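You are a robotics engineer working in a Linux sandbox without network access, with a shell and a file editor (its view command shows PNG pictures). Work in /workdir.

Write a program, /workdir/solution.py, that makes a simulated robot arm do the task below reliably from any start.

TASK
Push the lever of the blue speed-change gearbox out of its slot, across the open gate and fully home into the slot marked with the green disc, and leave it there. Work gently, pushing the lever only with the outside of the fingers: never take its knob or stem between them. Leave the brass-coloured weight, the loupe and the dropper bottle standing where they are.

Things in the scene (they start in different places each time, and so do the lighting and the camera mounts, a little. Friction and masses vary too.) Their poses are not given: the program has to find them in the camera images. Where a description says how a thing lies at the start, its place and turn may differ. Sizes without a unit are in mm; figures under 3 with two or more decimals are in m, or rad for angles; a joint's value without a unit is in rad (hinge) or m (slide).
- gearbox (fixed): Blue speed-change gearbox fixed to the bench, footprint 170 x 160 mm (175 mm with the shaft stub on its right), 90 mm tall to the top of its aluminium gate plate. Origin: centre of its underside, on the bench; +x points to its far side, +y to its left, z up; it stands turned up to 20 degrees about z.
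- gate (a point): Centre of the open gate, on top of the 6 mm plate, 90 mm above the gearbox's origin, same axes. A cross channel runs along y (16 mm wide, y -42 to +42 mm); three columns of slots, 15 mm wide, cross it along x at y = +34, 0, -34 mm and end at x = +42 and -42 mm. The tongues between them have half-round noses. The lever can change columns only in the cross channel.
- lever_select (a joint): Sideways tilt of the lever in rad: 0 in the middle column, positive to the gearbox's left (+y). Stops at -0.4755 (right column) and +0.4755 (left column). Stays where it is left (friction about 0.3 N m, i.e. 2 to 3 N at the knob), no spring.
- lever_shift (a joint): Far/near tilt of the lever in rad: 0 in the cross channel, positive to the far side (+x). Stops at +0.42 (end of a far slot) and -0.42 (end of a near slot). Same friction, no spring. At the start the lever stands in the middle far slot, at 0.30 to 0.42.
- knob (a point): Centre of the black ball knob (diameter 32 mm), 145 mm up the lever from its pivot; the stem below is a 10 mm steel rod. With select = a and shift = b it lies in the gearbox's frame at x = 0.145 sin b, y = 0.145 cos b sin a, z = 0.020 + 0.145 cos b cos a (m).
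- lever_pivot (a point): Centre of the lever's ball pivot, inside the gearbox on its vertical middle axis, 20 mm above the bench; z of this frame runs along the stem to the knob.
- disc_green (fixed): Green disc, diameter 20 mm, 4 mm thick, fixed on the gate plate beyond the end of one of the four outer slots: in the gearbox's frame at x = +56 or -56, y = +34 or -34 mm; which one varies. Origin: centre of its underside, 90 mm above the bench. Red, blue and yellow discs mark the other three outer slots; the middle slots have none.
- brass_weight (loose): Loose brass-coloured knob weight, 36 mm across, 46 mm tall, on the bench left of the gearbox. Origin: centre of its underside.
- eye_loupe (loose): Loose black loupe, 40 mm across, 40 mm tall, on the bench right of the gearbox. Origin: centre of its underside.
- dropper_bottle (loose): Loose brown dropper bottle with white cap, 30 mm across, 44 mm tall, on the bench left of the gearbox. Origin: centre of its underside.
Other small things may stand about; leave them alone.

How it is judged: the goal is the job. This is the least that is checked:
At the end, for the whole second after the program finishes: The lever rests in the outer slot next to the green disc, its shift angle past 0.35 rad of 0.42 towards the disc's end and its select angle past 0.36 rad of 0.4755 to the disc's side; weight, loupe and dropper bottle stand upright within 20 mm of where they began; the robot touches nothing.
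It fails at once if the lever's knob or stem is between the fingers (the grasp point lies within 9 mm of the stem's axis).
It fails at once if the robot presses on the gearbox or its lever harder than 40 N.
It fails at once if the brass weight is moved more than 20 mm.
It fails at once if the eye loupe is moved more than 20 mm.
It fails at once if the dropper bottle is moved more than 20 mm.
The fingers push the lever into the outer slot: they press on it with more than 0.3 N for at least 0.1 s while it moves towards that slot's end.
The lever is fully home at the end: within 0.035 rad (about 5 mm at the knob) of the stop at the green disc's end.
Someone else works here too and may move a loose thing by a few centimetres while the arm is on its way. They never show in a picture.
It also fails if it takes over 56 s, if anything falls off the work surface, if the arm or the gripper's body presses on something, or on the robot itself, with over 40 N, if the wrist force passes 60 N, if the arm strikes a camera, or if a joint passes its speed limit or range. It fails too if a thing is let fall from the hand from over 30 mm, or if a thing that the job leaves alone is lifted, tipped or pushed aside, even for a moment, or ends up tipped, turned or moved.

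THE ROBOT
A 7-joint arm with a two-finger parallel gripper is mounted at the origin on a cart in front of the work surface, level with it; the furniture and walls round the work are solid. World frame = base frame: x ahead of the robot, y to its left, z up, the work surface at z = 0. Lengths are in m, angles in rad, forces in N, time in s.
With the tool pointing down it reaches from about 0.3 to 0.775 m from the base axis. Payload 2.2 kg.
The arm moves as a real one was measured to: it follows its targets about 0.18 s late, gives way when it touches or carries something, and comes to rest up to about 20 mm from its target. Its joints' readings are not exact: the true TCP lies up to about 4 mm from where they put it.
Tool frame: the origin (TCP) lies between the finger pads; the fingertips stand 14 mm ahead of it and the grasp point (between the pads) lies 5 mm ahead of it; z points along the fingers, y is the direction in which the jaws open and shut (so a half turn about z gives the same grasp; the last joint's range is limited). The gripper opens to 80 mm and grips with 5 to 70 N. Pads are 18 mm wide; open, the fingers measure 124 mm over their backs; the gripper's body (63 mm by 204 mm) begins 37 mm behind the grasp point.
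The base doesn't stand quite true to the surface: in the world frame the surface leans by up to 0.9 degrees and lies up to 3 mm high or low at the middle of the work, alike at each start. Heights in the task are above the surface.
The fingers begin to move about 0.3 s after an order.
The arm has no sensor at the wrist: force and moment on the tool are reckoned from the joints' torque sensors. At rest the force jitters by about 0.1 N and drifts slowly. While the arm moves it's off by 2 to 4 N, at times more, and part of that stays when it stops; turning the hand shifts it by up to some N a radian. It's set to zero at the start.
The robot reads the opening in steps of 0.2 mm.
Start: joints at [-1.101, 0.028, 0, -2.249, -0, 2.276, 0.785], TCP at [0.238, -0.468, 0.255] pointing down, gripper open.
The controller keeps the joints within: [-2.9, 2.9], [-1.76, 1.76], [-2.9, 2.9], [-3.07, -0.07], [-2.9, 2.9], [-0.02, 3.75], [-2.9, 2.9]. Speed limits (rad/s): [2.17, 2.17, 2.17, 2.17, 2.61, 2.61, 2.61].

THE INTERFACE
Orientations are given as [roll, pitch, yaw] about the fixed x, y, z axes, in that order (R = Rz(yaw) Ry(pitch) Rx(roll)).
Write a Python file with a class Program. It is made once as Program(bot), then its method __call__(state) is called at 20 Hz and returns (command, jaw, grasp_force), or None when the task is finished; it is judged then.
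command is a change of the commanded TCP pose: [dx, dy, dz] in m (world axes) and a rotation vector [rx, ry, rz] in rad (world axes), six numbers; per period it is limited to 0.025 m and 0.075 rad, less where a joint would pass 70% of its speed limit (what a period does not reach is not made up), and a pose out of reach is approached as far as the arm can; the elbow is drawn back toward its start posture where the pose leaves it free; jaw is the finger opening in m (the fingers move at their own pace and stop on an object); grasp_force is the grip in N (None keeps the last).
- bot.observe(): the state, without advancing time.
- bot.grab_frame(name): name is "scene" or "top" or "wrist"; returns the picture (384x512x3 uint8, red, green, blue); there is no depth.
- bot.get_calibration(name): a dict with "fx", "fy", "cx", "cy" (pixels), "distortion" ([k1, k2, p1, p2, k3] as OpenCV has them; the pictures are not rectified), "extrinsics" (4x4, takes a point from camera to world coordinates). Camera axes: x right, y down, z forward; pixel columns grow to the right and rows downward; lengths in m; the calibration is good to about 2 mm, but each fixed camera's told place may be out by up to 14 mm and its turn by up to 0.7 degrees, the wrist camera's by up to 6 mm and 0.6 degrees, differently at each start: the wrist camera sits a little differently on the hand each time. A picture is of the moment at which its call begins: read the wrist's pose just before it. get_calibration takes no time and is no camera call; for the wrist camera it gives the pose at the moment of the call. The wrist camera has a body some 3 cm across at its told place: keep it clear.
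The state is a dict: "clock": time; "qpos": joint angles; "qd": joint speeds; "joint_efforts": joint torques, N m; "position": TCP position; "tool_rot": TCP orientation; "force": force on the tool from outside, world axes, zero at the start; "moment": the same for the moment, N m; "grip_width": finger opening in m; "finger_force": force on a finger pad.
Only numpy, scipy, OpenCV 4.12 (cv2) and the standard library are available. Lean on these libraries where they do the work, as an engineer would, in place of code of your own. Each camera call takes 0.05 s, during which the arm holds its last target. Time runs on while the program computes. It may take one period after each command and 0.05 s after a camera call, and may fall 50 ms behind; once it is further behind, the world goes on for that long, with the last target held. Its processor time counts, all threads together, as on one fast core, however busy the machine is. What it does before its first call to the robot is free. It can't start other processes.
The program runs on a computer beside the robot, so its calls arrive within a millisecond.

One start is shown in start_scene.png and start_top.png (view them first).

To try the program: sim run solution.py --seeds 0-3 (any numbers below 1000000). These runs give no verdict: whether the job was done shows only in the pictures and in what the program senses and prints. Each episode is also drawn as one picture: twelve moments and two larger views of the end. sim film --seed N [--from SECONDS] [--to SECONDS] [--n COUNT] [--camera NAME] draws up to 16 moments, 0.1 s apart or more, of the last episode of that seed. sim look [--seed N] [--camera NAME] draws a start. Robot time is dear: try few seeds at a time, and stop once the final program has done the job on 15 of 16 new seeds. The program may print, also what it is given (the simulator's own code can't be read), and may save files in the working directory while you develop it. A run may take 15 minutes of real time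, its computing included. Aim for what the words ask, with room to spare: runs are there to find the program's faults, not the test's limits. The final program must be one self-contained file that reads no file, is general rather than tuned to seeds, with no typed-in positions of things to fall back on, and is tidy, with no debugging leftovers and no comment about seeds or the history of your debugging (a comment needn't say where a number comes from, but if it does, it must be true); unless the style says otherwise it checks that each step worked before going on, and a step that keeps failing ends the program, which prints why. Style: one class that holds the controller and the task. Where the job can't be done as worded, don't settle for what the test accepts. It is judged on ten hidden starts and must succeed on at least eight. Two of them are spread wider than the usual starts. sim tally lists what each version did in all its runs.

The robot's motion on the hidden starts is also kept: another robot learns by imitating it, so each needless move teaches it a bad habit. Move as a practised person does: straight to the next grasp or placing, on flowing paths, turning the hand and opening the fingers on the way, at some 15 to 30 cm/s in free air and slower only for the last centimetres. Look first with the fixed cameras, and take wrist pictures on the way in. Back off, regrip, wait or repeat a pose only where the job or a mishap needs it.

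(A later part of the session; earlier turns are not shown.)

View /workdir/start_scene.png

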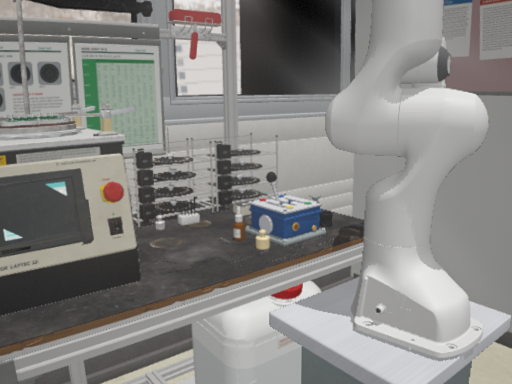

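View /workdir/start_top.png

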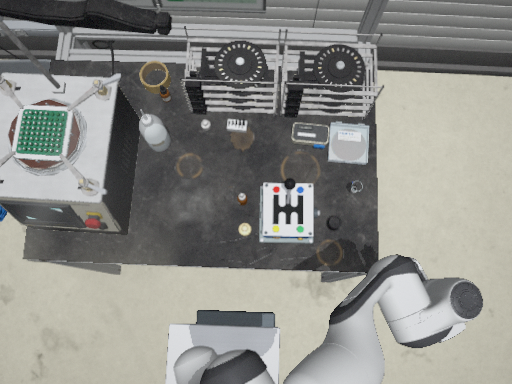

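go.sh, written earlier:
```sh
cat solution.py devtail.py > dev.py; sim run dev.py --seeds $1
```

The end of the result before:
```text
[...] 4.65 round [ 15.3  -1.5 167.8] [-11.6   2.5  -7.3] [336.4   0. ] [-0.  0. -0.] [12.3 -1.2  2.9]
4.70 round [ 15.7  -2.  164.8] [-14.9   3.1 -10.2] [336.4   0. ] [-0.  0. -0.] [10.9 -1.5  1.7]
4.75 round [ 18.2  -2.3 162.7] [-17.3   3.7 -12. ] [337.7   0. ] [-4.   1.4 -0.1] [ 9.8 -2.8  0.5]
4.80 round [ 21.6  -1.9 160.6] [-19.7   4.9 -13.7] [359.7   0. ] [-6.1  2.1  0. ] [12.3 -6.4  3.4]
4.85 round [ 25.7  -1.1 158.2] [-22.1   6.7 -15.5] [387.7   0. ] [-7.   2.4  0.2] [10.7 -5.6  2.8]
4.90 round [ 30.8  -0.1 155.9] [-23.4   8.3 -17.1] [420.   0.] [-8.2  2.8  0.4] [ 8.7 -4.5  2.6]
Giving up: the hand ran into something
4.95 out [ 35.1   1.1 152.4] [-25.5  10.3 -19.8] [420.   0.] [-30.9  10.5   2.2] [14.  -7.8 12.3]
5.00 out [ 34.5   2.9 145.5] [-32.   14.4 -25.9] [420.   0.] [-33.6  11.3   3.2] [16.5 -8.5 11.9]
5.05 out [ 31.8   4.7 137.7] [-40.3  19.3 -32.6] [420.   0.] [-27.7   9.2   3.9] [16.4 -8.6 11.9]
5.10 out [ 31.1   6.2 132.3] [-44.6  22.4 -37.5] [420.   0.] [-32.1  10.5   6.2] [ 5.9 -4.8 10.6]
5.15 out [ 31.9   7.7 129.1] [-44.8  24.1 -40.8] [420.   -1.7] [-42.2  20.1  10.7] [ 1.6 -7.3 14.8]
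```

```bash
cd /workdir; cat > t8.py <<'E'
from kin import *
np.set_printoptions(precision=2,suppress=True,linewidth=220)
d=pickle.load(open('d/r_490_-70.pkl','rb'))['log']
for l in d:
    st=l['st']
    if 6.3<st['clock']<7.0 or 7.4<st['clock']<8: print('%.2f'%st['clock'],(l['target']-st['position'])*1e3,st['qpos']*1e3,st['joint_efforts'],st['force'])
E
python3 t8.py
```

```text
6.35 [15.95  0.11 -3.67] [ -348.72   234.26    80.48 -2327.6    -27.17  2573.78  2430.34] [  0.8  -32.28   0.54  17.86  -0.36   0.66   0.54] [ 4.48 -1.91 -0.96]
6.45 [9.61 0.98 0.74] [ -343.82   249.94    77.13 -2313.43   -28.29  2573.78  2431.26] [  0.98 -32.79   0.8   17.65  -0.32   0.61   0.52] [ 4.35 -2.28 -0.51]
6.50 [5.4  1.83 2.75] [ -341.64   255.65    75.6  -2308.41   -28.52  2573.78  2431.71] [  1.12 -32.89   1.02  17.66  -0.32   0.63   0.5 ] [ 4.03 -2.53 -0.13]
6.55 [0.38 2.99 4.53] [ -339.95   259.67    74.42 -2304.92   -28.61  2573.78  2432.04] [  1.12 -33.34   0.98  17.56  -0.33   0.62   0.5 ] [ 4.18 -2.59 -0.39]
6.60 [-5.22  4.44  6.07] [ -338.53   261.41    73.3  -2303.68   -28.66  2573.78  2432.4 ] [  1.15 -33.4    0.99  17.28  -0.33   0.54   0.51] [ 4.38 -2.62 -0.16]
6.65 [-11.74   6.25   7.3 ] [ -337.19   261.46    72.1  -2303.69   -28.77  2573.13  2432.84] [  1.11 -33.68   0.92  16.5   -0.31   0.51   0.51] [ 3.92 -2.43  0.32]
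6.70 [-20.12   8.51   8.78] [ -335.9    261.46    70.93 -2303.74   -28.77  2572.49  2433.23] [  0.94 -34.27   0.74  15.53  -0.3    0.49   0.52] [ 4.12 -2.15 -0.14]
6.75 [-29.18  10.86  10.66] [ -334.68   261.16    69.82 -2304.58   -28.77  2571.93  2433.57] [  0.96 -34.84   0.74  14.64  -0.27   0.43   0.53] [ 4.84 -2.29  0.05]
6.80 [-37.54  12.96  13.18] [ -333.61   259.06    68.79 -2308.85   -28.77  2571.93  2433.77] [  0.99 -35.76   0.78  14.53  -0.22   0.66   0.52] [ 5.2  -2.44 -0.63]
6.85 [-44.24  14.56  16.13] [ -332.76   253.37    67.85 -2318.45   -28.77  2571.93  2433.83] [  0.77 -36.42   0.53  14.38  -0.14   0.76   0.55] [ 6.32 -2.37 -1.65]
6.90 [-48.62  15.51  19.07] [ -332.14   243.05    67.03 -2333.95   -28.77  2571.93  2433.83] [  0.69 -35.39   0.39  13.76  -0.05   0.72   0.54] [ 6.35 -2.28 -0.14]
6.95 [-50.27  15.67  21.49] [ -331.71   227.75    66.31 -2354.93   -28.77  2571.93  2433.83] [  1.13 -35.37   0.81  14.42   0.07   1.1    0.48] [ 5.64 -2.84 -0.87]
7.45 [-0.37  5.61 -2.98] [ -330.79    26.06    55.49 -2549.76   -28.77  2571.93  2433.83] [  1.7  -26.63   0.68  14.2    0.43   0.8    0.13] [ 6.22 -4.01 -2.39]
7.50 [ 1.24  5.72 -2.99] [ -330.57    25.23    54.92 -2552.37   -28.77  2571.93  2433.83] [  1.37 -26.3    0.32  14.34   0.41   0.95   0.21] [ 6.47 -3.52 -1.56]
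7.55 [ 4.83  4.77 -1.89] [ -329.88    25.18    54.55 -2556.11   -28.77  2571.93  2433.83] [  1.03 -25.72  -0.02  15.19   0.37   1.13   0.27] [ 6.3  -2.9  -1.76]
7.60 [10.75  2.69 -1.35] [ -328.84    25.2     54.22 -2558.76   -28.77  2571.93  2433.83] [  0.94 -25.16  -0.1   14.83   0.36   1.     0.3 ] [ 6.74 -2.98 -1.71]
7.65 [16.3   0.54 -1.52] [ -327.61    25.2     53.88 -2559.93   -28.77  2571.93  2433.83] [  0.87 -24.84  -0.17  14.78   0.36   0.97   0.33] [ 6.77 -2.96 -1.66]
7.70 [21.63 -1.61 -2.28] [ -326.32    25.21    53.49 -2560.01   -28.77  2572.13  2433.83] [  0.76 -24.54  -0.27  15.55   0.33   1.01   0.34] [ 6.78 -2.85 -1.51]
7.75 [27.16 -3.78 -3.22] [ -325.1     25.39    53.   -2559.96   -28.77  2573.43  2433.83] [  0.69 -24.35  -0.33  16.74   0.3    1.09   0.34] [ 6.61 -2.74 -1.87]
7.80 [32.51 -5.75 -4.31] [ -324.01    26.68    52.37 -2558.52   -28.77  2574.89  2433.83] [  0.57 -24.33  -0.44  17.7    0.25   1.28   0.34] [ 5.78 -2.26 -1.91]
7.85 [36.81 -7.28 -5.68] [ -323.07    30.27    51.62 -2553.67   -28.77  2575.33  2433.83] [  0.56 -24.2   -0.44  17.93   0.21   1.35   0.32] [ 5.25 -2.16 -1.66]
7.90 [39.51 -8.19 -7.29] [ -322.25    36.84    50.72 -2544.81   -28.77  2575.32  2433.83] [  0.44 -24.37  -0.56  18.12   0.15   1.37   0.31] [ 4.76 -1.67 -1.4 ]
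7.95 [40.5  -8.47 -8.96] [ -321.54    46.55    49.72 -2532.19   -28.77  2575.33  2433.83] [  0.73 -25.02  -0.24  18.5    0.11   1.51   0.27] [ 3.97 -1.98 -1.55]
```

```bash
cd /workdir; cat > t9.py <<'E'
from kin import *
np.set_printoptions(precision=2,suppress=True,linewidth=220)
runs=[]
log,_=pickle.load(open('d/e_603.pkl','rb')); runs.append([(st,p,Rot.from_euler('xyz',r)) for st,p,r in log][8:])
d=pickle.load(open('d/r_490_-70.pkl','rb'))['log']
runs.append([(l['st'],l['target'],Rot.from_euler('xyz',l['box'][3:])*Rot.from_euler('xyz',[np.pi,0,-np.pi/2])) for l in d if l['st']['clock']>3])
for w in (0,.5,1,1.5):
  D=[]
  for n,r in enumerate(runs):
    t=np.array([a[0]['clock'] for a in r])
    for i in range(4,len(r)-1):
        if t[i]-t[i-3]>.16: continue
        st=r[i][0];J=fk(st['qpos'])[2];q=st['qpos']
        def E(k): return np.r_[r[k][1]-st['position'],(r[k][2]*Rot.from_euler('xyz',st['tool_rot']).inv()).as_rotvec()]
        k=int(w);e=E(i-1-k)*(1-w+k)+E(i-2-k)*(w-k)
        g=[1,n]+[f(a) for f in(np.sin,np.cos) for a in(q[1],q[1]-q[3],q[1]-q[3]+q[5])]+[q[2],q[4]]
        D.append((st['joint_efforts'],np.linalg.pinv(J)@e,J[:3].T@e[:3],J[3:].T@e[3:],st['qd'],J[:3].T@J[:3]@st['qd'],g))
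  print(w)
  for j in (0,1,3,5):
    A=np.array([[x[k][j] for k in range(1,6)]+x[6] for x in D]);y=np.array([x[0][j] for x in D])
    c=np.linalg.lstsq(A,y)[0];print(j+1,c[:5],(A@c-y).std().round(3))
E
python3 t9.py
```

```text
0
1 [ 52.38 146.04  33.64  -7.63   0.77] 0.348
2 [  22.91  264.99 -104.18   -2.73  -26.51] 0.391
4 [ 12.37 195.4  -62.71  -5.13   1.67] 0.488
6 [ 11.1  120.73   6.16  -2.25  -8.17] 0.219
0.5
1 [ 55.86 195.34  30.76  -7.5   -5.41] 0.342
2 [  26.8   314.32 -101.26   -3.37  -29.51] 0.383
4 [ 12.49 266.61 -70.32  -5.48  -5.56] 0.479
6 [ 12.82 139.68   3.41  -2.45  -9.65] 0.217
1
1 [ 60.03 269.64  25.67  -7.35 -13.93] 0.337
2 [ 32.23 377.48 -98.03  -4.26 -32.71] 0.382
4 [ 11.43 363.6  -74.38  -5.77 -13.02] 0.488
6 [ 14.73 156.56   2.1   -2.62  -9.9 ] 0.217
1.5
1 [ 67.73 358.27  23.54  -7.97 -18.68] 0.345
2 [ 39.47 443.85 -87.54  -5.31 -31.64] 0.386
4 [  8.63 461.23 -68.84  -5.72 -15.22] 0.525
6 [ 16.33 170.26   1.51  -2.64  -9.42] 0.218
```

```bash
cd /workdir; sed -i 's/^ERROR_GAIN, DAMPING, TRIM_GAIN, MAX_TRIM = .*/ERROR_GAIN, DAMPING, TRIM_GAIN, MAX_TRIM = 1.3, 0.18, 3.0, 0.02/; s/^CONTACT_Z = 0.007/CONTACT_Z = 0.005/' solution.py; sh go.sh 0; python3 show.py l $(ls -t d/r_* | head -1)
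```

View /workdir/v.png

```text
seed 0: ran (13.05 s)
  peaks (forces smoothed over 0.04 s; joint_speed as a share of its limit): {'wrist_N': 8.82, 'joint_speed': 0.49}
  printed:
    push 0 -1.0 t 2.80-3.60 [0.42 0.  ] -> [0.3   0.016] dF max 10.8
    push 0 -1.0 t 4.40-5.50 [0.3   0.016] -> [0.003 0.016] dF max 10.2
    push 1 -1.0 t 6.30-7.40 [0.003 0.016] -> [ 0.003 -0.476] dF max 10.4
    push 0 1.0 t 8.25-9.50 [ 0.003 -0.476] -> [ 0.42  -0.476] dF max 10.6
    Giving up: the knob cannot be seen to check that it is home
    d/r_489_-74.pkl
    rough [ 0.496 -0.068  0.     0.     0.    -0.314] box [ 0.4897 -0.074  -0.0019 -0.0249 -0.0038 -0.3425] mount [ 0.0033 -0.0033  0.002 ] ('red', 'green', 'yellow', 'blue') cpu [0.038, 0.045, 0.086]
seed 0 drawn, picture: /workdir/pics/film_5_0.png
1 run
0.10 approach ref [-122.7 -458.3  253.2] pos [-123.  -459.4  253.1] err [-0.7 -0.9 -0.1] trim [-0. -0. -0.] F [ 0.  -0.1  0. ]
0.20 approach ref [-120.8 -453.   253.5] pos [-123.  -459.4  253.1] err [-0.7 -0.9 -0.1] trim [0. 0. 0.] F [-0.  -0.2 -0.1]
0.30 approach ref [-117.5 -443.4  254. ] pos [-123.  -458.3  252.3] err [-0.9 -0.6 -0.9] trim [0.2 0.2 0.2] F [-1.1 -1.9  0.5]
0.40 approach ref [-112.6 -429.7  254.6] pos [-120.1 -452.9  251.6] err [-0.4 -1.5 -2. ] trim [0.4 0.6 0.7] F [-1.8 -2.5  0.1]
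0.50 approach ref [-106.1 -411.7  255.3] pos [-113.8 -443.3  253.4] err [ 2.  -3.2 -0.7] trim [0.  1.4 1.1] F [-1.4 -2.6 -1.5]
0.60 approach ref [ -97.9 -389.6  256.1] pos [-109.  -430.   255.2] err [ 1.2 -4.3  0.4] trim [-0.5  2.6  1. ] F [-1.1 -2.5 -1.6]
0.70 approach ref [ -88.5 -365.3  256.6] pos [-104.9 -411.7  254.7] err [-1.5 -3.9 -0.8] trim [-0.2  3.8  1.1] F [-2.6 -1.6 -1.6]
0.80 approach ref [ -78.8 -341.2  256.8] pos [ -95.1 -388.   255.6] err [-0.1 -3.5 -0.6] trim [0.1 4.9 1.4] F [-1.6  0.3 -1.4]
0.90 approach ref [ -68.8 -317.2  256.7] pos [ -82.8 -361.7  257.9] err [ 3.2 -2.3  1.2] trim [-0.7  5.7  1.1] F [ 0.8 -0.5 -0.3]
1.00 approach ref [ -58.4 -293.4  256.1] pos [ -76.2 -336.3  257.1] err [ 0.7 -0.1  0.4] trim [-1.2  5.9  0.9] F [ 1.1 -0.1 -0.9]
1.10 approach ref [ -47.6 -269.7  255.2] pos [ -69.9 -314.   256. ] err [-3.4 -0.5 -0.6] trim [-0.4  6.   1.1] F [-1.1 -1.2 -1.5]
1.20 approach ref [ -36.5 -246.3  253.8] pos [ -57.3 -289.4  256.8] err [-1.2 -0.4  0.8] trim [0.2 6.2 0.9] F [ 1.1 -0.8 -0.8]
1.30 approach ref [ -24.9 -223.1  251.8] pos [ -45.8 -261.6  255.9] err [0.7 3.3 1. ] trim [0.  5.5 0.6] F [ 1.4 -1.3  1.4]
1.40 approach ref [ -12.8 -200.2  249.2] pos [ -39.5 -239.9  253.1] err [-4.6  3.3 -0.3] trim [0.9 4.4 0.6] F [ 0.7  0.7 -1.3]
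1.50 approach ref [  -0.4 -177.7  245.8] pos [ -29.4 -222.   249.7] err [-7.6 -1.1 -1.6] trim [3.1 4.3 1. ] F [-0.1 -0.8 -1.7]
1.65 approach ref [  19.1 -144.6  239.1] pos [  -1.1 -182.7  249.8] err [3.4 0.7 2.9] trim [2.7 4.9 0.1] F [ 6.3 -1.3 -1.2]
1.75 approach ref [  32.6 -123.1  233.3] pos [   6.8 -159.7  245.2] err [5.7 8.8 0.8] trim [ 1.   2.8 -0.4] F [ 4.   0.8 -2.1]
1.90 approach ref [ 53.3 -92.1 222. ] pos [  22.9 -138.6  238.9] err [-16.2 -13.3   2.3] trim [ 7.3  7.  -1.1] F [ 2.9 -2.7 -1.9]
2.00 approach ref [ 65.6 -74.1 213.5] pos [  36.2 -124.7  236.9] err [-10.4 -13.8   4.8] trim [11.2 11.5 -2.4] F [ 2.8 -3.1 -2. ]
2.15 approach ref [ 81.  -50.9 199.3] pos [ 56.5 -83.5 227.2] err [-9.1 -4.  10. ] trim [16.5 15.7 -7.1] F [ 3.9 -2.3 -1.4]
2.25 approach ref [ 88.4 -38.2 189.9] pos [ 67.3 -53.2 213.1] err [ 1.4 13.9  1.9] trim [16.9 12.8 -8.5] F [ 2.  -0.3 -0.3]
2.40 approach ref [ 95.4 -21.8 176.3] pos [ 87.9 -41.8 194.1] err [ 0.7 -0.1  0.5] trim [16.6 10.7 -8.9] F [ 3.9 -1.1 -2.4]
2.50 approach ref [ 97.4 -13.3 168.8] pos [ 95.9 -45.1 186. ] err [  1.  -11.8  -1.4] trim [16.4 13.6 -8.7] F [ 3.1 -5.9 -1.8]
2.60 approach ref [ 97.8  -6.4 162.8] pos [100.  -30.  178.7] err [  0.2 -10.5   3.5] trim [16.3 17.1 -9.2] F [ 4.  -7.8 -0.9]
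2.70 approach ref [ 97.6  -1.3 158.5] pos [101.1   3.9 167.5] err [ 8.4 13.7 -0.3] trim [14.5 15.  -9.6] F [ 4.9 -2.3 -0.6]
2.80 push ref [ 95.2  -0.  154. ] pos [100.3  21.8 152.2] err [11.2 24.8 -9.7] trim [11.1  7.8 -7.4] F [ 5.5  2.5 -1.7]
2.90 push ref [ 89.9  -0.  154. ] pos [102.7   3.9 146.8] err [  6.4   2.8 -11.3] trim [ 8.8  4.9 -3.8] F [ 5.7 -2.1 -1.8]
3.00 push ref [ 84.1  -0.  156.9] pos [104.7 -13.4 149.3] err [  5.4 -16.1  -4.8] trim [ 7.3  8.7 -1.9] F [ 5.  -6.4 -1.7]
3.10 push ref [ 77.6  -0.  160.1] pos [100.6  -0.  151.7] err [11.  -3.9 -2.8] trim [ 4.5 11.4 -0.9] F [ 7.5 -6.7 -0.9]
3.20 push ref [ 70.9  -0.  163. ] pos [ 85.4  24.5 151.7] err [10.6 22.3 -5.9] trim [1.  6.5 0.6] F [ 6.3  0.1 -1.8]
3.30 push ref [ 64.1  -0.  165.6] pos [ 74.   19.8 155.5] err [ 4.5 19.4 -5.2] trim [-0.7 -0.3  2.3] F [ 4.7  4.3 -3. ]
3.40 push ref [ 57.3  -0.  167.8] pos [ 78.6  -7.4 166.1] err [  6.  -10.    2.5] trim [-2.3  0.4  2.2] F [ 3.2 -5.5  0.3]
3.50 push ref [ 50.4  -0.  169.7] pos [ 76.9 -16.1 170.8] err [  7.9 -19.9   4.7] trim [-4.6  6.3  0.7] F [ 3.8 -7.3  1.2]
3.65 round ref [ 53.8   0.  169.7] pos [ 56.2  13.1 169.1] err [ 7.7 12.3 -1. ] trim [-8.4  4.2  0.9] F [ 7.1 -6.1 -0.1]
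3.75 round ref [ 61.6   0.1 169.5] pos [ 44.   19.2 171.2] err [-0.5 21.5  0.8] trim [-8.9 -2.   0.9] F [ 6.2  1.5 -3.4]
3.85 round ref [ 74.    0.3 168.9] pos [ 46.    4.3 173.1] err [-7.3  7.6  3. ] trim [-7.3 -5.7  0.1] F [ 2.4 -1.3 -0.1]
3.95 round ref [ 87.3   0.8 167.5] pos [ 57.3 -13.1 170.2] err [-10.6 -10.    0.4] trim [-4.2 -3.7 -0.3] F [ 1.1 -6.3  0.1]
4.05 round ref [ 96.8   1.8 164.5] pos [ 68.8  -4.4 164.5] err [-9.1 -1.6 -4.4] trim [-1.3 -2.1  0.7] F [ 2.3 -3.  -1.6]
4.15 round ref [ 88.1   2.1 163.6] pos [ 79.9   9.3 163.5] err [-6.5 11.3 -3.7] trim [ 0.8 -4.9  1.9] F [ 4.1  2.1 -1.4]
4.25 round ref [ 81.9   2.1 163.5] pos [ 93.   -0.9 166.7] err [-2.8 -2.   2.4] trim [ 2.  -5.8  1.7] F [ 8.3 -1.4  0. ]
4.40 push ref [ 78.9   2.1 161.1] pos [ 95.6 -14.2 163.7] err [  5.2 -18.    0.1] trim [0.3 1.6 1.2] F [ 4.5 -8.2 -2. ]
4.50 push ref [ 73.7   2.1 161.1] pos [ 84.    6.1 157.1] err [ 3.5  4.  -5.8] trim [-1.   2.4  2.5] F [ 5.2 -3.7 -1.5]
4.60 push ref [ 67.6   2.2 163.3] pos [ 75.4  18.1 158.5] err [ 2.2 16.8 -2.3] trim [-1.6 -2.3  3.7] F [ 4.3  1.6 -2.4]
4.70 push ref [ 60.8   2.2 165.7] pos [ 79.5   1.7 166.8] err [ 6.1 -2.3  5.3] trim [-3.2 -3.5  2.6] F [ 5.2 -0.9  1.4]
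4.80 push ref [ 53.9   2.2 167.8] pos [ 77.5 -17.6 166.4] err [  4.  -22.1   2.3] trim [-4.6  2.1  1.5] F [ 4.6 -7.6  0.2]
4.90 push ref [ 47.    2.2 169.6] pos [ 64.8  -7.8 159.4] err [  1.8 -10.9  -6.9] trim [-5.3  6.8  2.9] F [ 3.2 -7.3 -3.3]
5.05 push ref [ 40.4   2.2 170.9] pos [ 50.7  24.3 170.9] err [ 8.  19.9  1.8] trim [-8.1  0.3  3.5] F [ 5.3  2.  -2. ]
5.15 push ref [ 38.6   2.2 171.2] pos [ 49.4  10.5 183.5] err [ 8.1  5.1 12.8] trim [-10.6  -2.7   0.4] F [ 4.6 -1.5  1.4]
5.30 push ref [ 35.9   2.2 171.7] pos [ 37.6 -13.1 173.9] err [ -7.1 -14.    2.3] trim [-9.1  2.4 -2.4] F [ 4.2 -7.2 -0.1]
5.40 push ref [ 32.9   2.2 172.1] pos [ 28.7  -0.5 163.2] err [-9.8  0.7 -8.3] trim [-6.1  3.4 -0.4] F [ 1.3 -7.8  1.5]
5.55 round ref [ 35.7   4.  172.1] pos [ 31.3   6.6 168.1] err [-1.5  6.  -2.8] trim [-4.4 -0.3  2. ] F [ 4.4 -0.5 -2.2]
5.65 round ref [ 40.   10.5 171.9] pos [ 36.5  -3.4 175.8] err [ 0.3 -5.9  4.6] trim [-4.6  0.7  1. ] F [ 3.8 -4.8  0.3]
5.75 round ref [ 37.8  22.4 171.4] pos [ 33.9   0.1 172.7] err [-4.5 -3.2  1.1] trim [-3.7  2.2  0.2] F [ 3.9 -6.6  1. ]
5.85 round ref [ 28.9  33.  170.9] pos [ 31.4  17.2 165.5] err [-6.7  7.4 -6.1] trim [-1.7  0.6  1.6] F [ 3.3 -2.3 -1.5]
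5.95 round ref [ 18.5  39.  170.4] pos [ 35.9  23.9 168.5] err [-0.6 -0.5 -2.7] trim [-0.9 -0.2  2.9] F [ 5.5 -3.3 -2.8]
6.05 round ref [  9.   40.  170.1] pos [ 36.1  26.4 175.1] err [  6.  -10.6   4.3] trim [-2.3  2.5  2. ] F [ 5.8 -5.7 -0.7]
6.15 round ref [  2.5  36.9 170. ] pos [ 22.7  40.5 172.9] err [ 6.2 -1.   2.6] trim [-4.3  3.9  0.9] F [ 8.1 -5.8  1.4]
6.25 round ref [  0.4  34.7 170. ] pos [  6.   53.4 167.5] err [ 3.2 13.7 -2.5] trim [-5.5  0.6  1.4] F [ 7.  -0.5 -0.5]
6.35 push ref [  0.4  30.  170. ] pos [  2.1  41.6 170.6] err [2.1 5.1 0.6] trim [-6.1 -2.1  1.6] F [ 5.3  0.8 -1.7]
6.45 push ref [  0.4  24.2 170. ] pos [  4.   22.9 174.2] err [ -0.3 -11.5   4.2] trim [-6.3  0.4  0.4] F [ 5.4 -6.3  1.1]
6.55 push ref [  0.4  17.5 169.8] pos [ -3.3  27.2 169.5] err [-4.1 -0.4 -0.5] trim [-5.3  1.9  0.1] F [ 3.8 -4.7 -0.9]
6.65 push ref [  0.4  10.5 169.3] pos [ -7.6  35.2 167.7] err [-3.5 14.2 -2.2] trim [-4.1 -1.6  0.8] F [ 3.9  0.4 -0.9]
6.75 push ref [  0.4   3.6 168.5] pos [ -1.7  20.2 170.1] err [-0.7  4.6  0.3] trim [-3.7 -4.2  0.9] F [ 4.9  1.6 -0.4]
6.90 push ref [  0.4  -6.8 166.6] pos [  2.4  -9.6 167.4] err [ -3.6 -14.3  -0.3] trim [-2.4  1.   0.9] F [ 3.5 -6.2 -0.3]
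7.00 push ref [  0.4 -13.6 164.9] pos [ -3.4   5.5 165.3] err [-1.7  8.3 -1.4] trim [-1.7  0.6  1.3] F [ 2.8 -2.9 -2.4]
7.10 push ref [  0.4 -20.3 162.9] pos [ -6.   16.3 165.5] err [ 1.9 25.7 -0.2] trim [-2.  -6.3  1.4] F [ 3.6  1.1 -1.6]
7.25 push ref [  0.4 -30.1 159.3] pos [  2.1 -20.5 165.3] err [ 0.6 -2.5  2.7] trim [-2.6 -9.   0.5] F [ 6.4 -2.6 -2.5]
7.40 round ref [ -0.1 -32.3 158. ] pos [  1.7 -54.2 160.7] err [ -7.7 -25.    1.6] trim [ 0.   1.  -0.5] F [ 4.3 -8.9 -0.6]
7.50 round ref [ -3.8 -28.2 157.9] pos [ -4.  -38.3 156.7] err [-5.9 -3.5 -0.8] trim [ 2.   4.  -0.4] F [ 5.1 -3.8 -1.2]
7.60 round ref [-13.5 -26.1 157.3] pos [ -5.4 -24.  155.6] err [-2.   8.7 -2.1] trim [2.9 1.8 0.2] F [ 6.2  1.6 -1.8]
7.70 round ref [-26.1 -31.3 156.4] pos [ -2.7 -32.8 157.5] err [ 0.8 -6.  -0.1] trim [2.9 2.2 0.4] F [ 6.4 -1.9 -1.6]
7.80 round ref [-36.1 -40.4 155.4] pos [ -5.4 -35.2 157.6] err [  7.2 -11.5   0.7] trim [1.3 5.8 0.2] F [ 7.4 -5.5 -1. ]
7.90 round ref [-41.8 -50.4 154.6] pos [-21.1 -21.8 153.5] err [10.5  8.1 -2.7] trim [-1.8  5.   0.7] F [ 8.3 -0.4 -0.6]
8.00 round ref [-42.4 -59.4 154.1] pos [-40.1 -25.2 150.7] err [ 3.3 17.  -4.6] trim [-3.5  0.1  2. ] F [ 4.7  2.1 -1.8]
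8.10 round ref [-39.2 -65.2 153.9] pos [-42.7 -53.1 155.6] err [-0.8 -0.6  1.1] trim [-3.3 -1.5  2.3] F [ 4.3 -0.8 -1.2]
8.25 push ref [-35.6 -66.4 153.9] pos [-39.4 -72.6 157.5] err [-2.  -8.7  3.8] trim [-2.6  2.8  0.4] F [ 3.1 -7.7  1.2]
8.35 push ref [-30.4 -66.4 153.9] pos [-42.3 -54.9 151. ] err [-0.6 12.2 -2.9] trim [-2.3  0.7  0.7] F [ 4.9 -3.8  0.8]
8.45 push ref [-24.1 -66.3 153.8] pos [-43.4 -49.1 146.3] err [-2.4 19.  -7.7] trim [-1.8 -5.   2.8] F [ 3.4  0.9 -0.4]
8.55 push ref [-17.1 -66.1 153.4] pos [-34.7 -68.3 150.5] err [-5.8 -0.  -3.4] trim [-0.2 -6.8  4.3] F [ 3.3 -0.7 -1.8]
8.65 push ref [-10.2 -65.7 152.7] pos [-21.5 -84.2 158.6] err [ -4.8 -17.3   5.1] trim [ 1.4 -2.4  3.4] F [ 3.  -7.6  0.5]
8.75 push ref [ -3.3 -65.2 151.7] pos [-18.6 -71.7 155.8] err [-4.6 -4.4  2.6] trim [2.7 0.4 2.1] F [ 4.9 -4.5  0. ]
8.85 push ref [  3.6 -64.5 150.3] pos [-19.8 -56.1 146.4] err [-7.2 12.6 -6.2] trim [ 4.6 -2.5  3.4] F [ 3.   1.5 -1.8]
8.95 push ref [ 10.3 -63.7 148.7] pos [ -7.7 -63.8 146.5] err [-5.   3.1 -4.9] trim [ 6.4 -4.6  5.2] F [ 1.6 -1.1 -2.7]
9.10 push ref [ 20.2 -62.2 145.8] pos [ 13.7 -78.  156.1] err [  0.6 -15.2   6.7] trim [6.2 2.  2.8] F [ 2.9 -7.  -0.2]
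9.25 push ref [ 26.9 -61.  143.5] pos [ 11.6 -60.2 146.3] err [-5.1  4.  -0.4] trim [8.  2.4 2. ] F [ 2.  -2.2  0.1]
9.35 push ref [ 29.1 -60.6 142.6] pos [ 20.5 -57.  141.1] err [-1.1  5.  -3.8] trim [8.8 0.6 3. ] F [ 4.1 -0.7 -1.3]
9.50 out ref [ 28.7 -60.4 142.3] pos [ 32.9 -65.6 142.2] err [ 2.9 -6.3 -0.9] trim [7.6 2.4 3.8] F [ 4.  -4.8 -1.1]
9.60 out ref [ 23.2 -60.4 143.5] pos [ 28.4 -60.7 139.1] err [-1.  -0.  -3.5] trim [7.6 3.1 4.6] F [ 3.3 -4.9 -1.3]
9.70 out ref [ 16.3 -60.4 150.6] pos [ 27.6 -56.6 139. ] err [ 1.2  3.5 -3.7] trim [7.5 2.1 5.8] F [ 3.7 -4.8 -2. ]
9.80 out ref [ 13.  -60.4 164. ] pos [ 28.8 -61.4 144. ] err [ 6.4 -3.4 -0.6] trim [5.9 2.5 6.1] F [ 5.7 -5.3 -1. ]
9.90 out ref [ 12.1 -60.4 176.5] pos [ 20.1 -62.8 148.4] err [ 3.6 -3.9 -4.8] trim [4.4 3.9 7.1] F [ 5.3 -6.7 -0.2]
10.00 out ref [ 11.9 -60.4 186.7] pos [  8.9 -57.3 157.4] err [-2.5  4.1 -9.2] trim [4.9 3.2 9.7] F [ 1.5 -4.3 -3.9]
10.10 out ref [ 11.8 -60.4 194.5] pos [ 11.3 -57.4 179.4] err [0.3 3.  0.7] trim [ 5.1  2.  10.5] F [ 4.5 -1.   0.1]
10.20 out ref [ 11.8 -60.4 199.8] pos [ 16.6 -61.9 197.6] err [ 4.  -2.9  9.3] trim [4.1 2.5 8.1] F [ 6.1 -4.6  1.1]
10.30 out ref [ 11.8 -60.4 202.3] pos [ 12.3 -60.2 198.3] err [0.5 0.1 2.7] trim [3.6 2.9 6.6] F [ 5.2 -4.5 -1.1]
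10.40 out ref [ 11.8 -60.4 202.3] pos [ 13.7 -57.3 201.2] err [2.8 2.3 0.8] trim [3.2 2.2 6.5] F [ 3.8 -1.7 -3.2]
10.50 out ref [ 11.8 -60.4 202.3] pos [ 20.9 -59.2 213.4] err [ 8.9 -1.8 11.1] trim [0.9 2.4 4. ] F [ 6.2 -2.3 -0.1]
10.75 out ref [  8.5 -60.4 202.6] pos [  3.5 -60.1 196.5] err [-6.7  4.1 -5.3] trim [3.  1.  4.9] F [ 4.3 -2.9  0.2]
10.85 out ref [  1.5 -60.4 206. ] pos [  1.4 -59.4 193.7] err [-8.   5.1 -8.3] trim [ 5.4 -0.5  7.4] F [ 2.6 -2.1 -1.1]
10.95 out ref [ -3.8 -60.4 217. ] pos [  7.7 -60.1 204.3] err [1.1 0.9 1.7] trim [ 6.  -1.2  7.8] F [ 5.5 -2.8 -1.7]
11.05 out ref [ -5.6 -60.4 230.5] pos [  6.2 -60.5 209.5] err [ 5.8 -1.5  1.8] trim [ 4.3 -0.8  6.8] F [ 7.9 -3.9 -0.3]
11.15 out ref [ -6.  -60.4 241.9] pos [ -7.8 -60.  206.7] err [ -3.    1.6 -13. ] trim [ 4.5 -1.   9.7] F [ 2.5 -3.6 -5.3]
11.25 out ref [ -6.1 -60.4 250.9] pos [ -9.4 -58.1 220.9] err [ -2.7   3.3 -12. ] trim [ 5.7 -1.9 13.8] F [ 0.8 -2.8 -6.2]
11.35 out ref [ -6.2 -60.4 257.4] pos [  1.3 -57.9 251.7] err [7.9 0.2 7.9] trim [ 4.1 -2.3 13.1] F [ 3.3 -2.2 -1.6]
11.45 out ref [ -6.2 -60.4 261.5] pos [  4.5 -58.3 271.2] err [10.8 -1.1 18.8] trim [ 0.8 -1.9  7.8] F [ 6.4 -3.2  2. ]
11.55 out ref [ -6.2 -60.4 262.3] pos [ -6.1 -59.1 262.8] err [0.5 1.4 4.4] trim [-0.2 -2.2  5.1] F [ 3.5 -1.9 -1.3]
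11.65 out ref [ -6.2 -60.4 262.3] pos [ -8.4 -59.4 259.9] err [-1.7  1.7 -1.9] trim [ 0.5 -2.7  5.7] F [ 2.7 -1.8 -3.9]
```

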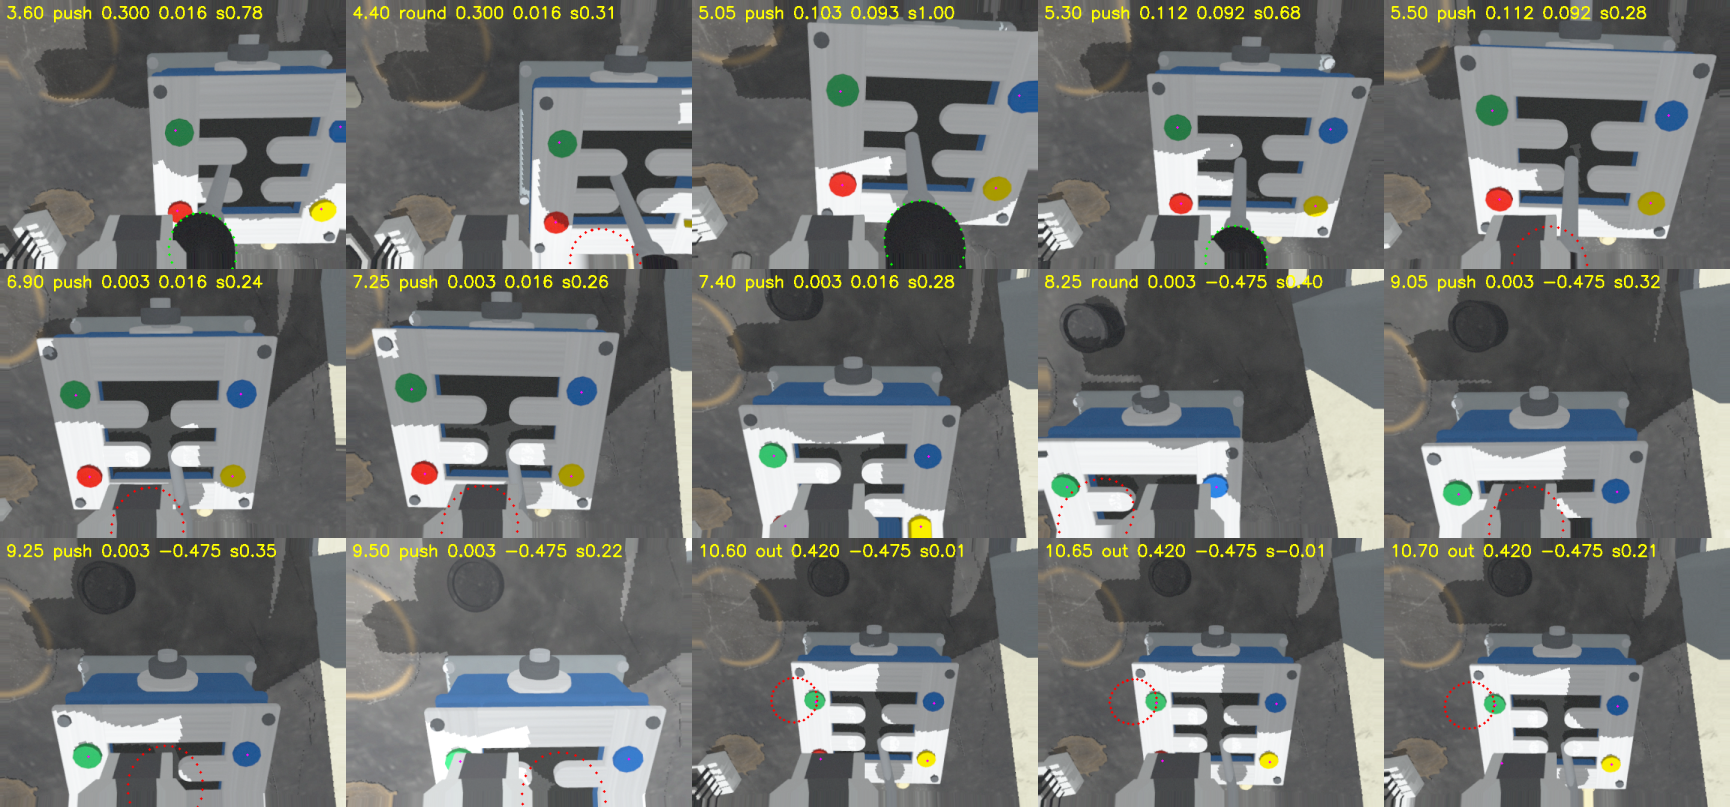

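```bash
cd /workdir; cat > data.py <<'E'
from kin import *
import solution as S
runs=[]
log,_=pickle.load(open('d/e_603.pkl','rb')); runs.append([(st,p,Rot.from_euler('xyz',r)) for st,p,r in log])
H=S.Program.hand_rotation()
d=pickle.load(open('d/r_490_-70.pkl','rb'))['log']
def steady(d):
    b=d[0]['box'].copy()
    for l in d: b+=.25*(l['box']-b); yield l,Rot.from_euler('xyz',b[3:])*H
runs.append([(l['st'],l['target'],R) for l,R in steady(d) if l['st']['clock']>2.7])
d=pickle.load(open('d/r_489_-74.pkl','rb'))['log'];r=[];sl=np.zeros(7);pl=None
for l,R in steady(d):
    J=fk(l['st']['qpos'])[2]
    if pl is not None: sl=np.clip(sl+np.linalg.pinv(J)@np.r_[l['ref']-pl[0],(R*pl[1].inv()).as_rotvec()]/.005,-1,1)
    pl=l['ref'],R
    if l['st']['clock']>3: r.append((l['st'],l['target'],Rot.from_rotvec(J[3:]@(np.array([.007,.025,.007,.023,.02,.02,.02])*sl))*R))
runs.append(r)
pickle.dump(runs,open('d/runs.pkl','wb'))
E
python3 data.py; cat > t9.py <<'E'
from kin import *
np.set_printoptions(precision=1,suppress=True,linewidth=220)
runs=pickle.load(open('d/runs.pkl','rb'))
def rows(dl,tau):
  D=[]
  for n,r in enumerate(runs):
    t=np.array([a[0]['clock'] for a in r]);R0=r[-1][2]
    U=np.array([np.r_[a[1],(a[2]*R0.inv()).as_rotvec()] for a in r])
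    for i in range(10,len(r)):
        s=np.arange(.0025,.4,.005);w=np.exp(-s/tau);w/=w.sum()
        u=w@U[np.maximum(np.searchsorted(t,t[i]-dl-s)-1,0)]
        st=r[i][0];J=fk(st['qpos'])[2];q=st['qpos']
        e=np.r_[u[:3]-st['position'],(Rot.from_rotvec(u[3:])*R0*Rot.from_euler('xyz',st['tool_rot']).inv()).as_rotvec()]
        g=[1,n==1,n==2]+[f(a) for f in(np.sin,np.cos) for a in(q[1],q[1]-q[3])]+[q[2]]
        D.append((st['joint_efforts'],np.linalg.pinv(J)@e,J[:3].T@e[:3],st['qd'],J[:3].T@J[:3]@st['qd'],g))
  return D
for dl in(0,.025,.05,.075,.1):
 for tau in(.005,.025,.05):
  D=rows(dl,tau);o=[]
  for j in (0,1,3,5):
    A=np.array([[x[k][j] for k in range(1,5)]+x[5] for x in D]);y=np.array([x[0][j] for x in D])
    c=np.linalg.lstsq(A,y)[0];o+=[c[:4],'%.3f'%(A@c-y).std()]
  print(dl,tau,*o)
E
python3 t9.py
```

```text
0 0.005 [ 31.4 229.7  -9.7  25.3] 1.345 [ 32.9 172.8  -4.8   6.6] 0.852 [-10.7 274.5   0.4   3.9] 0.967 [ 11.7 136.6  -1.8 -21.4] 0.342
0 0.025 [ 30.5 252.3  -8.5  18.8] 1.253 [ 34.6 186.7  -5.1   4.4] 0.803 [-10.1 290.5   0.2   1.4] 0.916 [ 12.7 147.5  -2.  -22.4] 0.337
0 0.05 [ 30.1 316.3  -6.6   5.9] 1.088 [ 39.4 228.2  -5.9  -0.6] 0.715 [ -9.  341.6  -0.4  -4.3] 0.834 [ 15.3 175.   -2.2 -23.9] 0.326
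0.025 0.005 [ 31.3 230.7  -9.6  25. ] 1.340 [ 33.  173.4  -4.8   6.5] 0.850 [-10.7 275.2   0.4   3.8] 0.965 [ 11.8 137.1  -1.8 -21.4] 0.342
0.025 0.025 [ 29.5 293.1  -6.5   6.8] 1.075 [ 37.7 214.   -5.7  -0.2] 0.709 [ -8.2 319.4  -0.3  -3.6] 0.816 [ 14.5 167.5  -2.2 -24. ] 0.328
0.025 0.05 [ 32.5 382.4  -5.1  -9.1] 0.864 [ 43.9 280.8  -6.7  -8.1] 0.603 [ -5.1 397.   -1.4 -11.8] 0.719 [ 18.  203.4  -2.5 -25.2] 0.314
0.05 0.005 [ 33.1 350.3  -5.1 -17.4] 0.648 [ 43.3 272.9  -6.6 -15.4] 0.503 [  3.8 348.8  -2.3 -17.9] 0.613 [ 18.1 208.5  -2.7 -26.6] 0.309
0.05 0.025 [ 36.8 383.   -5.2 -22.9] 0.599 [ 45.  304.5  -6.8 -19.4] 0.484 [  6.5 382.2  -3.1 -21.6] 0.601 [ 19.3 220.2  -2.8 -26.6] 0.305
0.05 0.05 [ 50.7 479.6  -6.7 -31.7] 0.563 [ 49.  403.7  -7.2 -28.4] 0.485 [ 12.7 492.6  -4.8 -28.8] 0.618 [ 22.2 244.   -2.9 -25. ] 0.298
0.075 0.005 [ 33.2 351.6  -5.1 -17.7] 0.646 [ 43.4 274.2  -6.6 -15.6] 0.502 [  3.9 350.1  -2.4 -18.1] 0.612 [ 18.2 209.   -2.7 -26.6] 0.308
0.075 0.025 [ 47.  445.8  -6.2 -32.9] 0.557 [ 46.9 376.1  -7.  -28.8] 0.482 [ 13.1 454.6  -4.7 -29.8] 0.618 [ 21.4 237.5  -3.  -26. ] 0.299
0.075 0.05 [ 77.2 596.3 -10.8 -41.6] 0.694 [ 47.1 564.1  -6.5 -45.2] 0.574 [ 22.9 655.7  -7.2 -42. ] 0.789 [ 24.5 254.6  -2.9 -21.4] 0.296
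0.1 0.005 [ 97.2 497.  -20.  -36. ] 1.346 [ 44.  514.9  -5.8 -53.9] 0.968 [ 20.  518.1  -3.7 -51.6] 1.447 [ 23.2 233.   -2.9 -19.2] 0.306
0.1 0.025 [114.7 549.6 -24.7 -33.2] 1.481 [ 45.2 568.1  -5.9 -56.6] 1.054 [ 14.1 555.   -2.3 -52.6] 1.587 [ 24.1 228.4  -2.8 -16.1] 0.306
0.1 0.05 [152.9 680.2 -35.8 -13.7] 1.862 [ 57.1 619.9  -7.5 -46.7] 1.259 [-15.2 511.6   4.1 -39.2] 1.836 [ 25.6 220.3  -2.3 -10.1] 0.308
```

```bash
cd /workdir; cat > arm.py <<'E'
import numpy as np,pickle
from scipy.spatial.transform import Rotation as Rot
DH=[(0,.333,0),(0,0,-1),(0,.316,1),(.0825,0,1),(-.0825,.384,-1),(0,0,1),(.088,0,1)]
MS=[4.97,.647,3.229,3.588,1.226,1.667,1.6]
COM=np.array([(.004,.002,-.048),(-.003,-.029,.003),(.028,.039,-.067),(-.053,.104,.027),(-.012,.041,-.038),(.06,-.014,-.011),(.005,0,.11)])
IN=np.array([(.7,.7,.009),(.008,.028,.026),(.037,.036,.011),(.026,.02,.028),(.036,.029,.009),(.002,.004,.005),(.018,.016,.007)])
R45=Rot.from_euler('z',-np.pi/4).as_matrix()
def kin(q,mass=False):
    R=np.eye(3);p=np.zeros(3);o=np.zeros((7,3));Rs=np.zeros((7,3,3))
    for i,((a,d,s),t) in enumerate(zip(DH,q)):
        c=1-abs(s);ct,st=np.cos(t),np.sin(t)
        p=p+R@[a,-s*d,c*d];R=R@np.array([[ct,-st,0],[c*st,c*ct,-s],[s*st,s*ct,c]]);o[i]=p;Rs[i]=R
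    z=Rs[:,:,2];p=p+.2056*R[:,2];J=np.vstack([np.cross(z,p-o).T,z.T])
    if not mass: return p,R@R45,J
    c=o+np.einsum('ijk,ik->ij',Rs,COM);L=np.tril(np.ones((7,7)))[...,None]
    Jv=np.cross(z[None],c[:,None]-o[None])*L;Jw=np.einsum('ja,iab->ijb',z,Rs)*L
    return p,R@R45,J,np.einsum('i,ija,ika->jk',MS,Jv,Jv)+np.einsum('ia,ija,ika->jk',IN,Jw,Jw)
X0=np.r_[.06,.025,400,37,1,1,.1, .6,1.2,.6,1.2,.7,.6,.4, 0,0,0,15]
class Arm:
    def __init__(s,x,q,qd=None):
        s.x=x;s.q=q.copy();s.qd=q*0 if qd is None else qd.copy();s.qt=q.copy();s.qf=q.copy();s.h=[q.copy()]*40;s.fr=q*0
    def aim(s,p,R):
        for _ in range(2):
            a,b,J=kin(s.qt);P=np.linalg.pinv(J);s.qt=s.qt+P@np.r_[p-a,Rot.from_matrix(R@b.T).as_rotvec()]
        s.qt-=.1*(np.eye(7)-P@J)@(s.qt-[-1.101,.028,0,-2.249,0,2.276,.785])*NULL
    def step(s,ext=None):
        x=s.x;dt=.005;p,R,J,M=kin(s.q,True);M=M+x[6]*np.eye(7);q0=s.q.copy()
        K=np.diag([40,30,50,25,35,25,10.])*x[4]+J.T@(np.array([x[2]]*3+[x[17]]*3)[:,None]*J)
        D=np.diag([4,6,5,5,3,2,1.])*x[5]+J.T@(np.array([x[3]]*3+[2]*3)[:,None]*J)
        A=M+dt*D;Ai=np.linalg.inv(A+np.diag(np.zeros(7)));f=abs(x[7:14]);b=np.array([0,x[14],0,x[15],0,x[16],0]);k=int(x[0]/dt);w=x[0]/dt-k
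        for i in range(10):
            s.h.append(s.qt);s.h.pop(0);s.qf=s.qf+(s.h[-1-k]*(1-w)+s.h[-2-k]*w-s.qf)*dt/(dt+abs(x[1]))
            tau=K@(s.qf-s.q)+b
            if ext: tau=tau+J[:3].T@ext(p+J[:3]@(s.q-q0),R)
            g=f/np.sqrt(s.qd**2+.004**2)
            for _ in range(2):
                v=np.linalg.solve(A+dt*np.diag(g),M@s.qd+dt*tau);g=f/np.sqrt(v**2+.004**2)
            s.qd=v;s.q=s.q+dt*v
NULL=0.
def resid(x):
    out=[]
    for r in runs:
        a=Arm(x,r[0][0]['qpos'],r[0][0]['qd']);a.aim(r[0][1],r[0][2].as_matrix());a.qf=a.qt.copy();a.h=[a.qt]*40
        for i in range(len(r)-1):
            a.aim(r[i][1],r[i][2].as_matrix())
            for _ in range(max(1,round((r[i+1][0]['clock']-r[i][0]['clock'])/.05))): a.step()
            if i>10: out.append(kin(a.q)[0]-r[i+1][0]['position'])
    return np.ravel(out)*1e3
if __name__=='__main__':
    from scipy.optimize import least_squares
    from multiprocessing import Pool
    runs=pickle.load(open('d/runs.pkl','rb'));sc=np.r_[.03,.02,150,12,.3,.3,.2,[.4]*7,.6,.6,.3,6]
    F=lambda u:np.r_[resid(X0+u*sc),u*3]
    def G(u): return F(u)
    np.set_printoptions(precision=3,suppress=True,linewidth=200);print(resid(X0).std())
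    with Pool(4) as P:
        def jac(u):
            r=P.map(G,[u]+[u+.02*e for e in np.eye(len(u))]);return (np.array(r[1:])-r[0]).T/.02
        r=least_squares(F,X0*0,jac,loss='soft_l1',f_scale=2,max_nfev=15,bounds=(np.r_[-1.9,[-2.4]*17],5))
    x=X0+r.x*sc;print(x,resid(x).reshape(-1,3).std(0));np.save('x.npy',x)
E
OMP_NUM_THREADS=1 python3 arm.py
```

```text
2.1870793995591122
/workdir/arm.py:37: RuntimeWarning: overflow encountered in square
  v=np.linalg.solve(A+dt*np.diag(g),M@s.qd+dt*tau);g=f/np.sqrt(v**2+.004**2)
/workdir/arm.py:35: RuntimeWarning: overflow encountered in square
  g=f/np.sqrt(s.qd**2+.004**2)
/workdir/arm.py:37: RuntimeWarning: overflow encountered in square
  v=np.linalg.solve(A+dt*np.diag(g),M@s.qd+dt*tau);g=f/np.sqrt(v**2+.004**2)
/workdir/arm.py:35: RuntimeWarning: overflow encountered in square
  g=f/np.sqrt(s.qd**2+.004**2)
/workdir/arm.py:33: RuntimeWarning: invalid value encountered in matmul
  tau=K@(s.qf-s.q)+b
/workdir/arm.py:37: RuntimeWarning: invalid value encountered in matmul
  v=np.linalg.solve(A+dt*np.diag(g),M@s.qd+dt*tau);g=f/np.sqrt(v**2+.004**2)
Traceback (most recent call last):
  File "/workdir/arm.py", line 59, in <module>
    r=least_squares(F,X0*0,jac,loss='soft_l1',f_scale=2,max_nfev=15,bounds=(np.r_[-1.9,[-2.4]*17],5))
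ValueError: array must not contain infs or NaNs
```

```bash
cd /workdir; sed -i 's/M=M+x\[6\]/M=M+abs(x[6])/; s/sc=np.r_\[.03,.02,150,12,.3,.3,.2,/sc=np.r_[.03,.01,150,12,.3,.3,.03,/' arm.py; OMP_NUM_THREADS=1 python3 arm.py
```

```text
2.1870793995591122
[  0.077   0.02  393.062  39.452   1.046   0.868   0.043   0.076   1.112   0.567   1.423   0.722   0.837   1.419   0.997  -1.266   0.089  14.834] [1.719 2.017 1.089]
```

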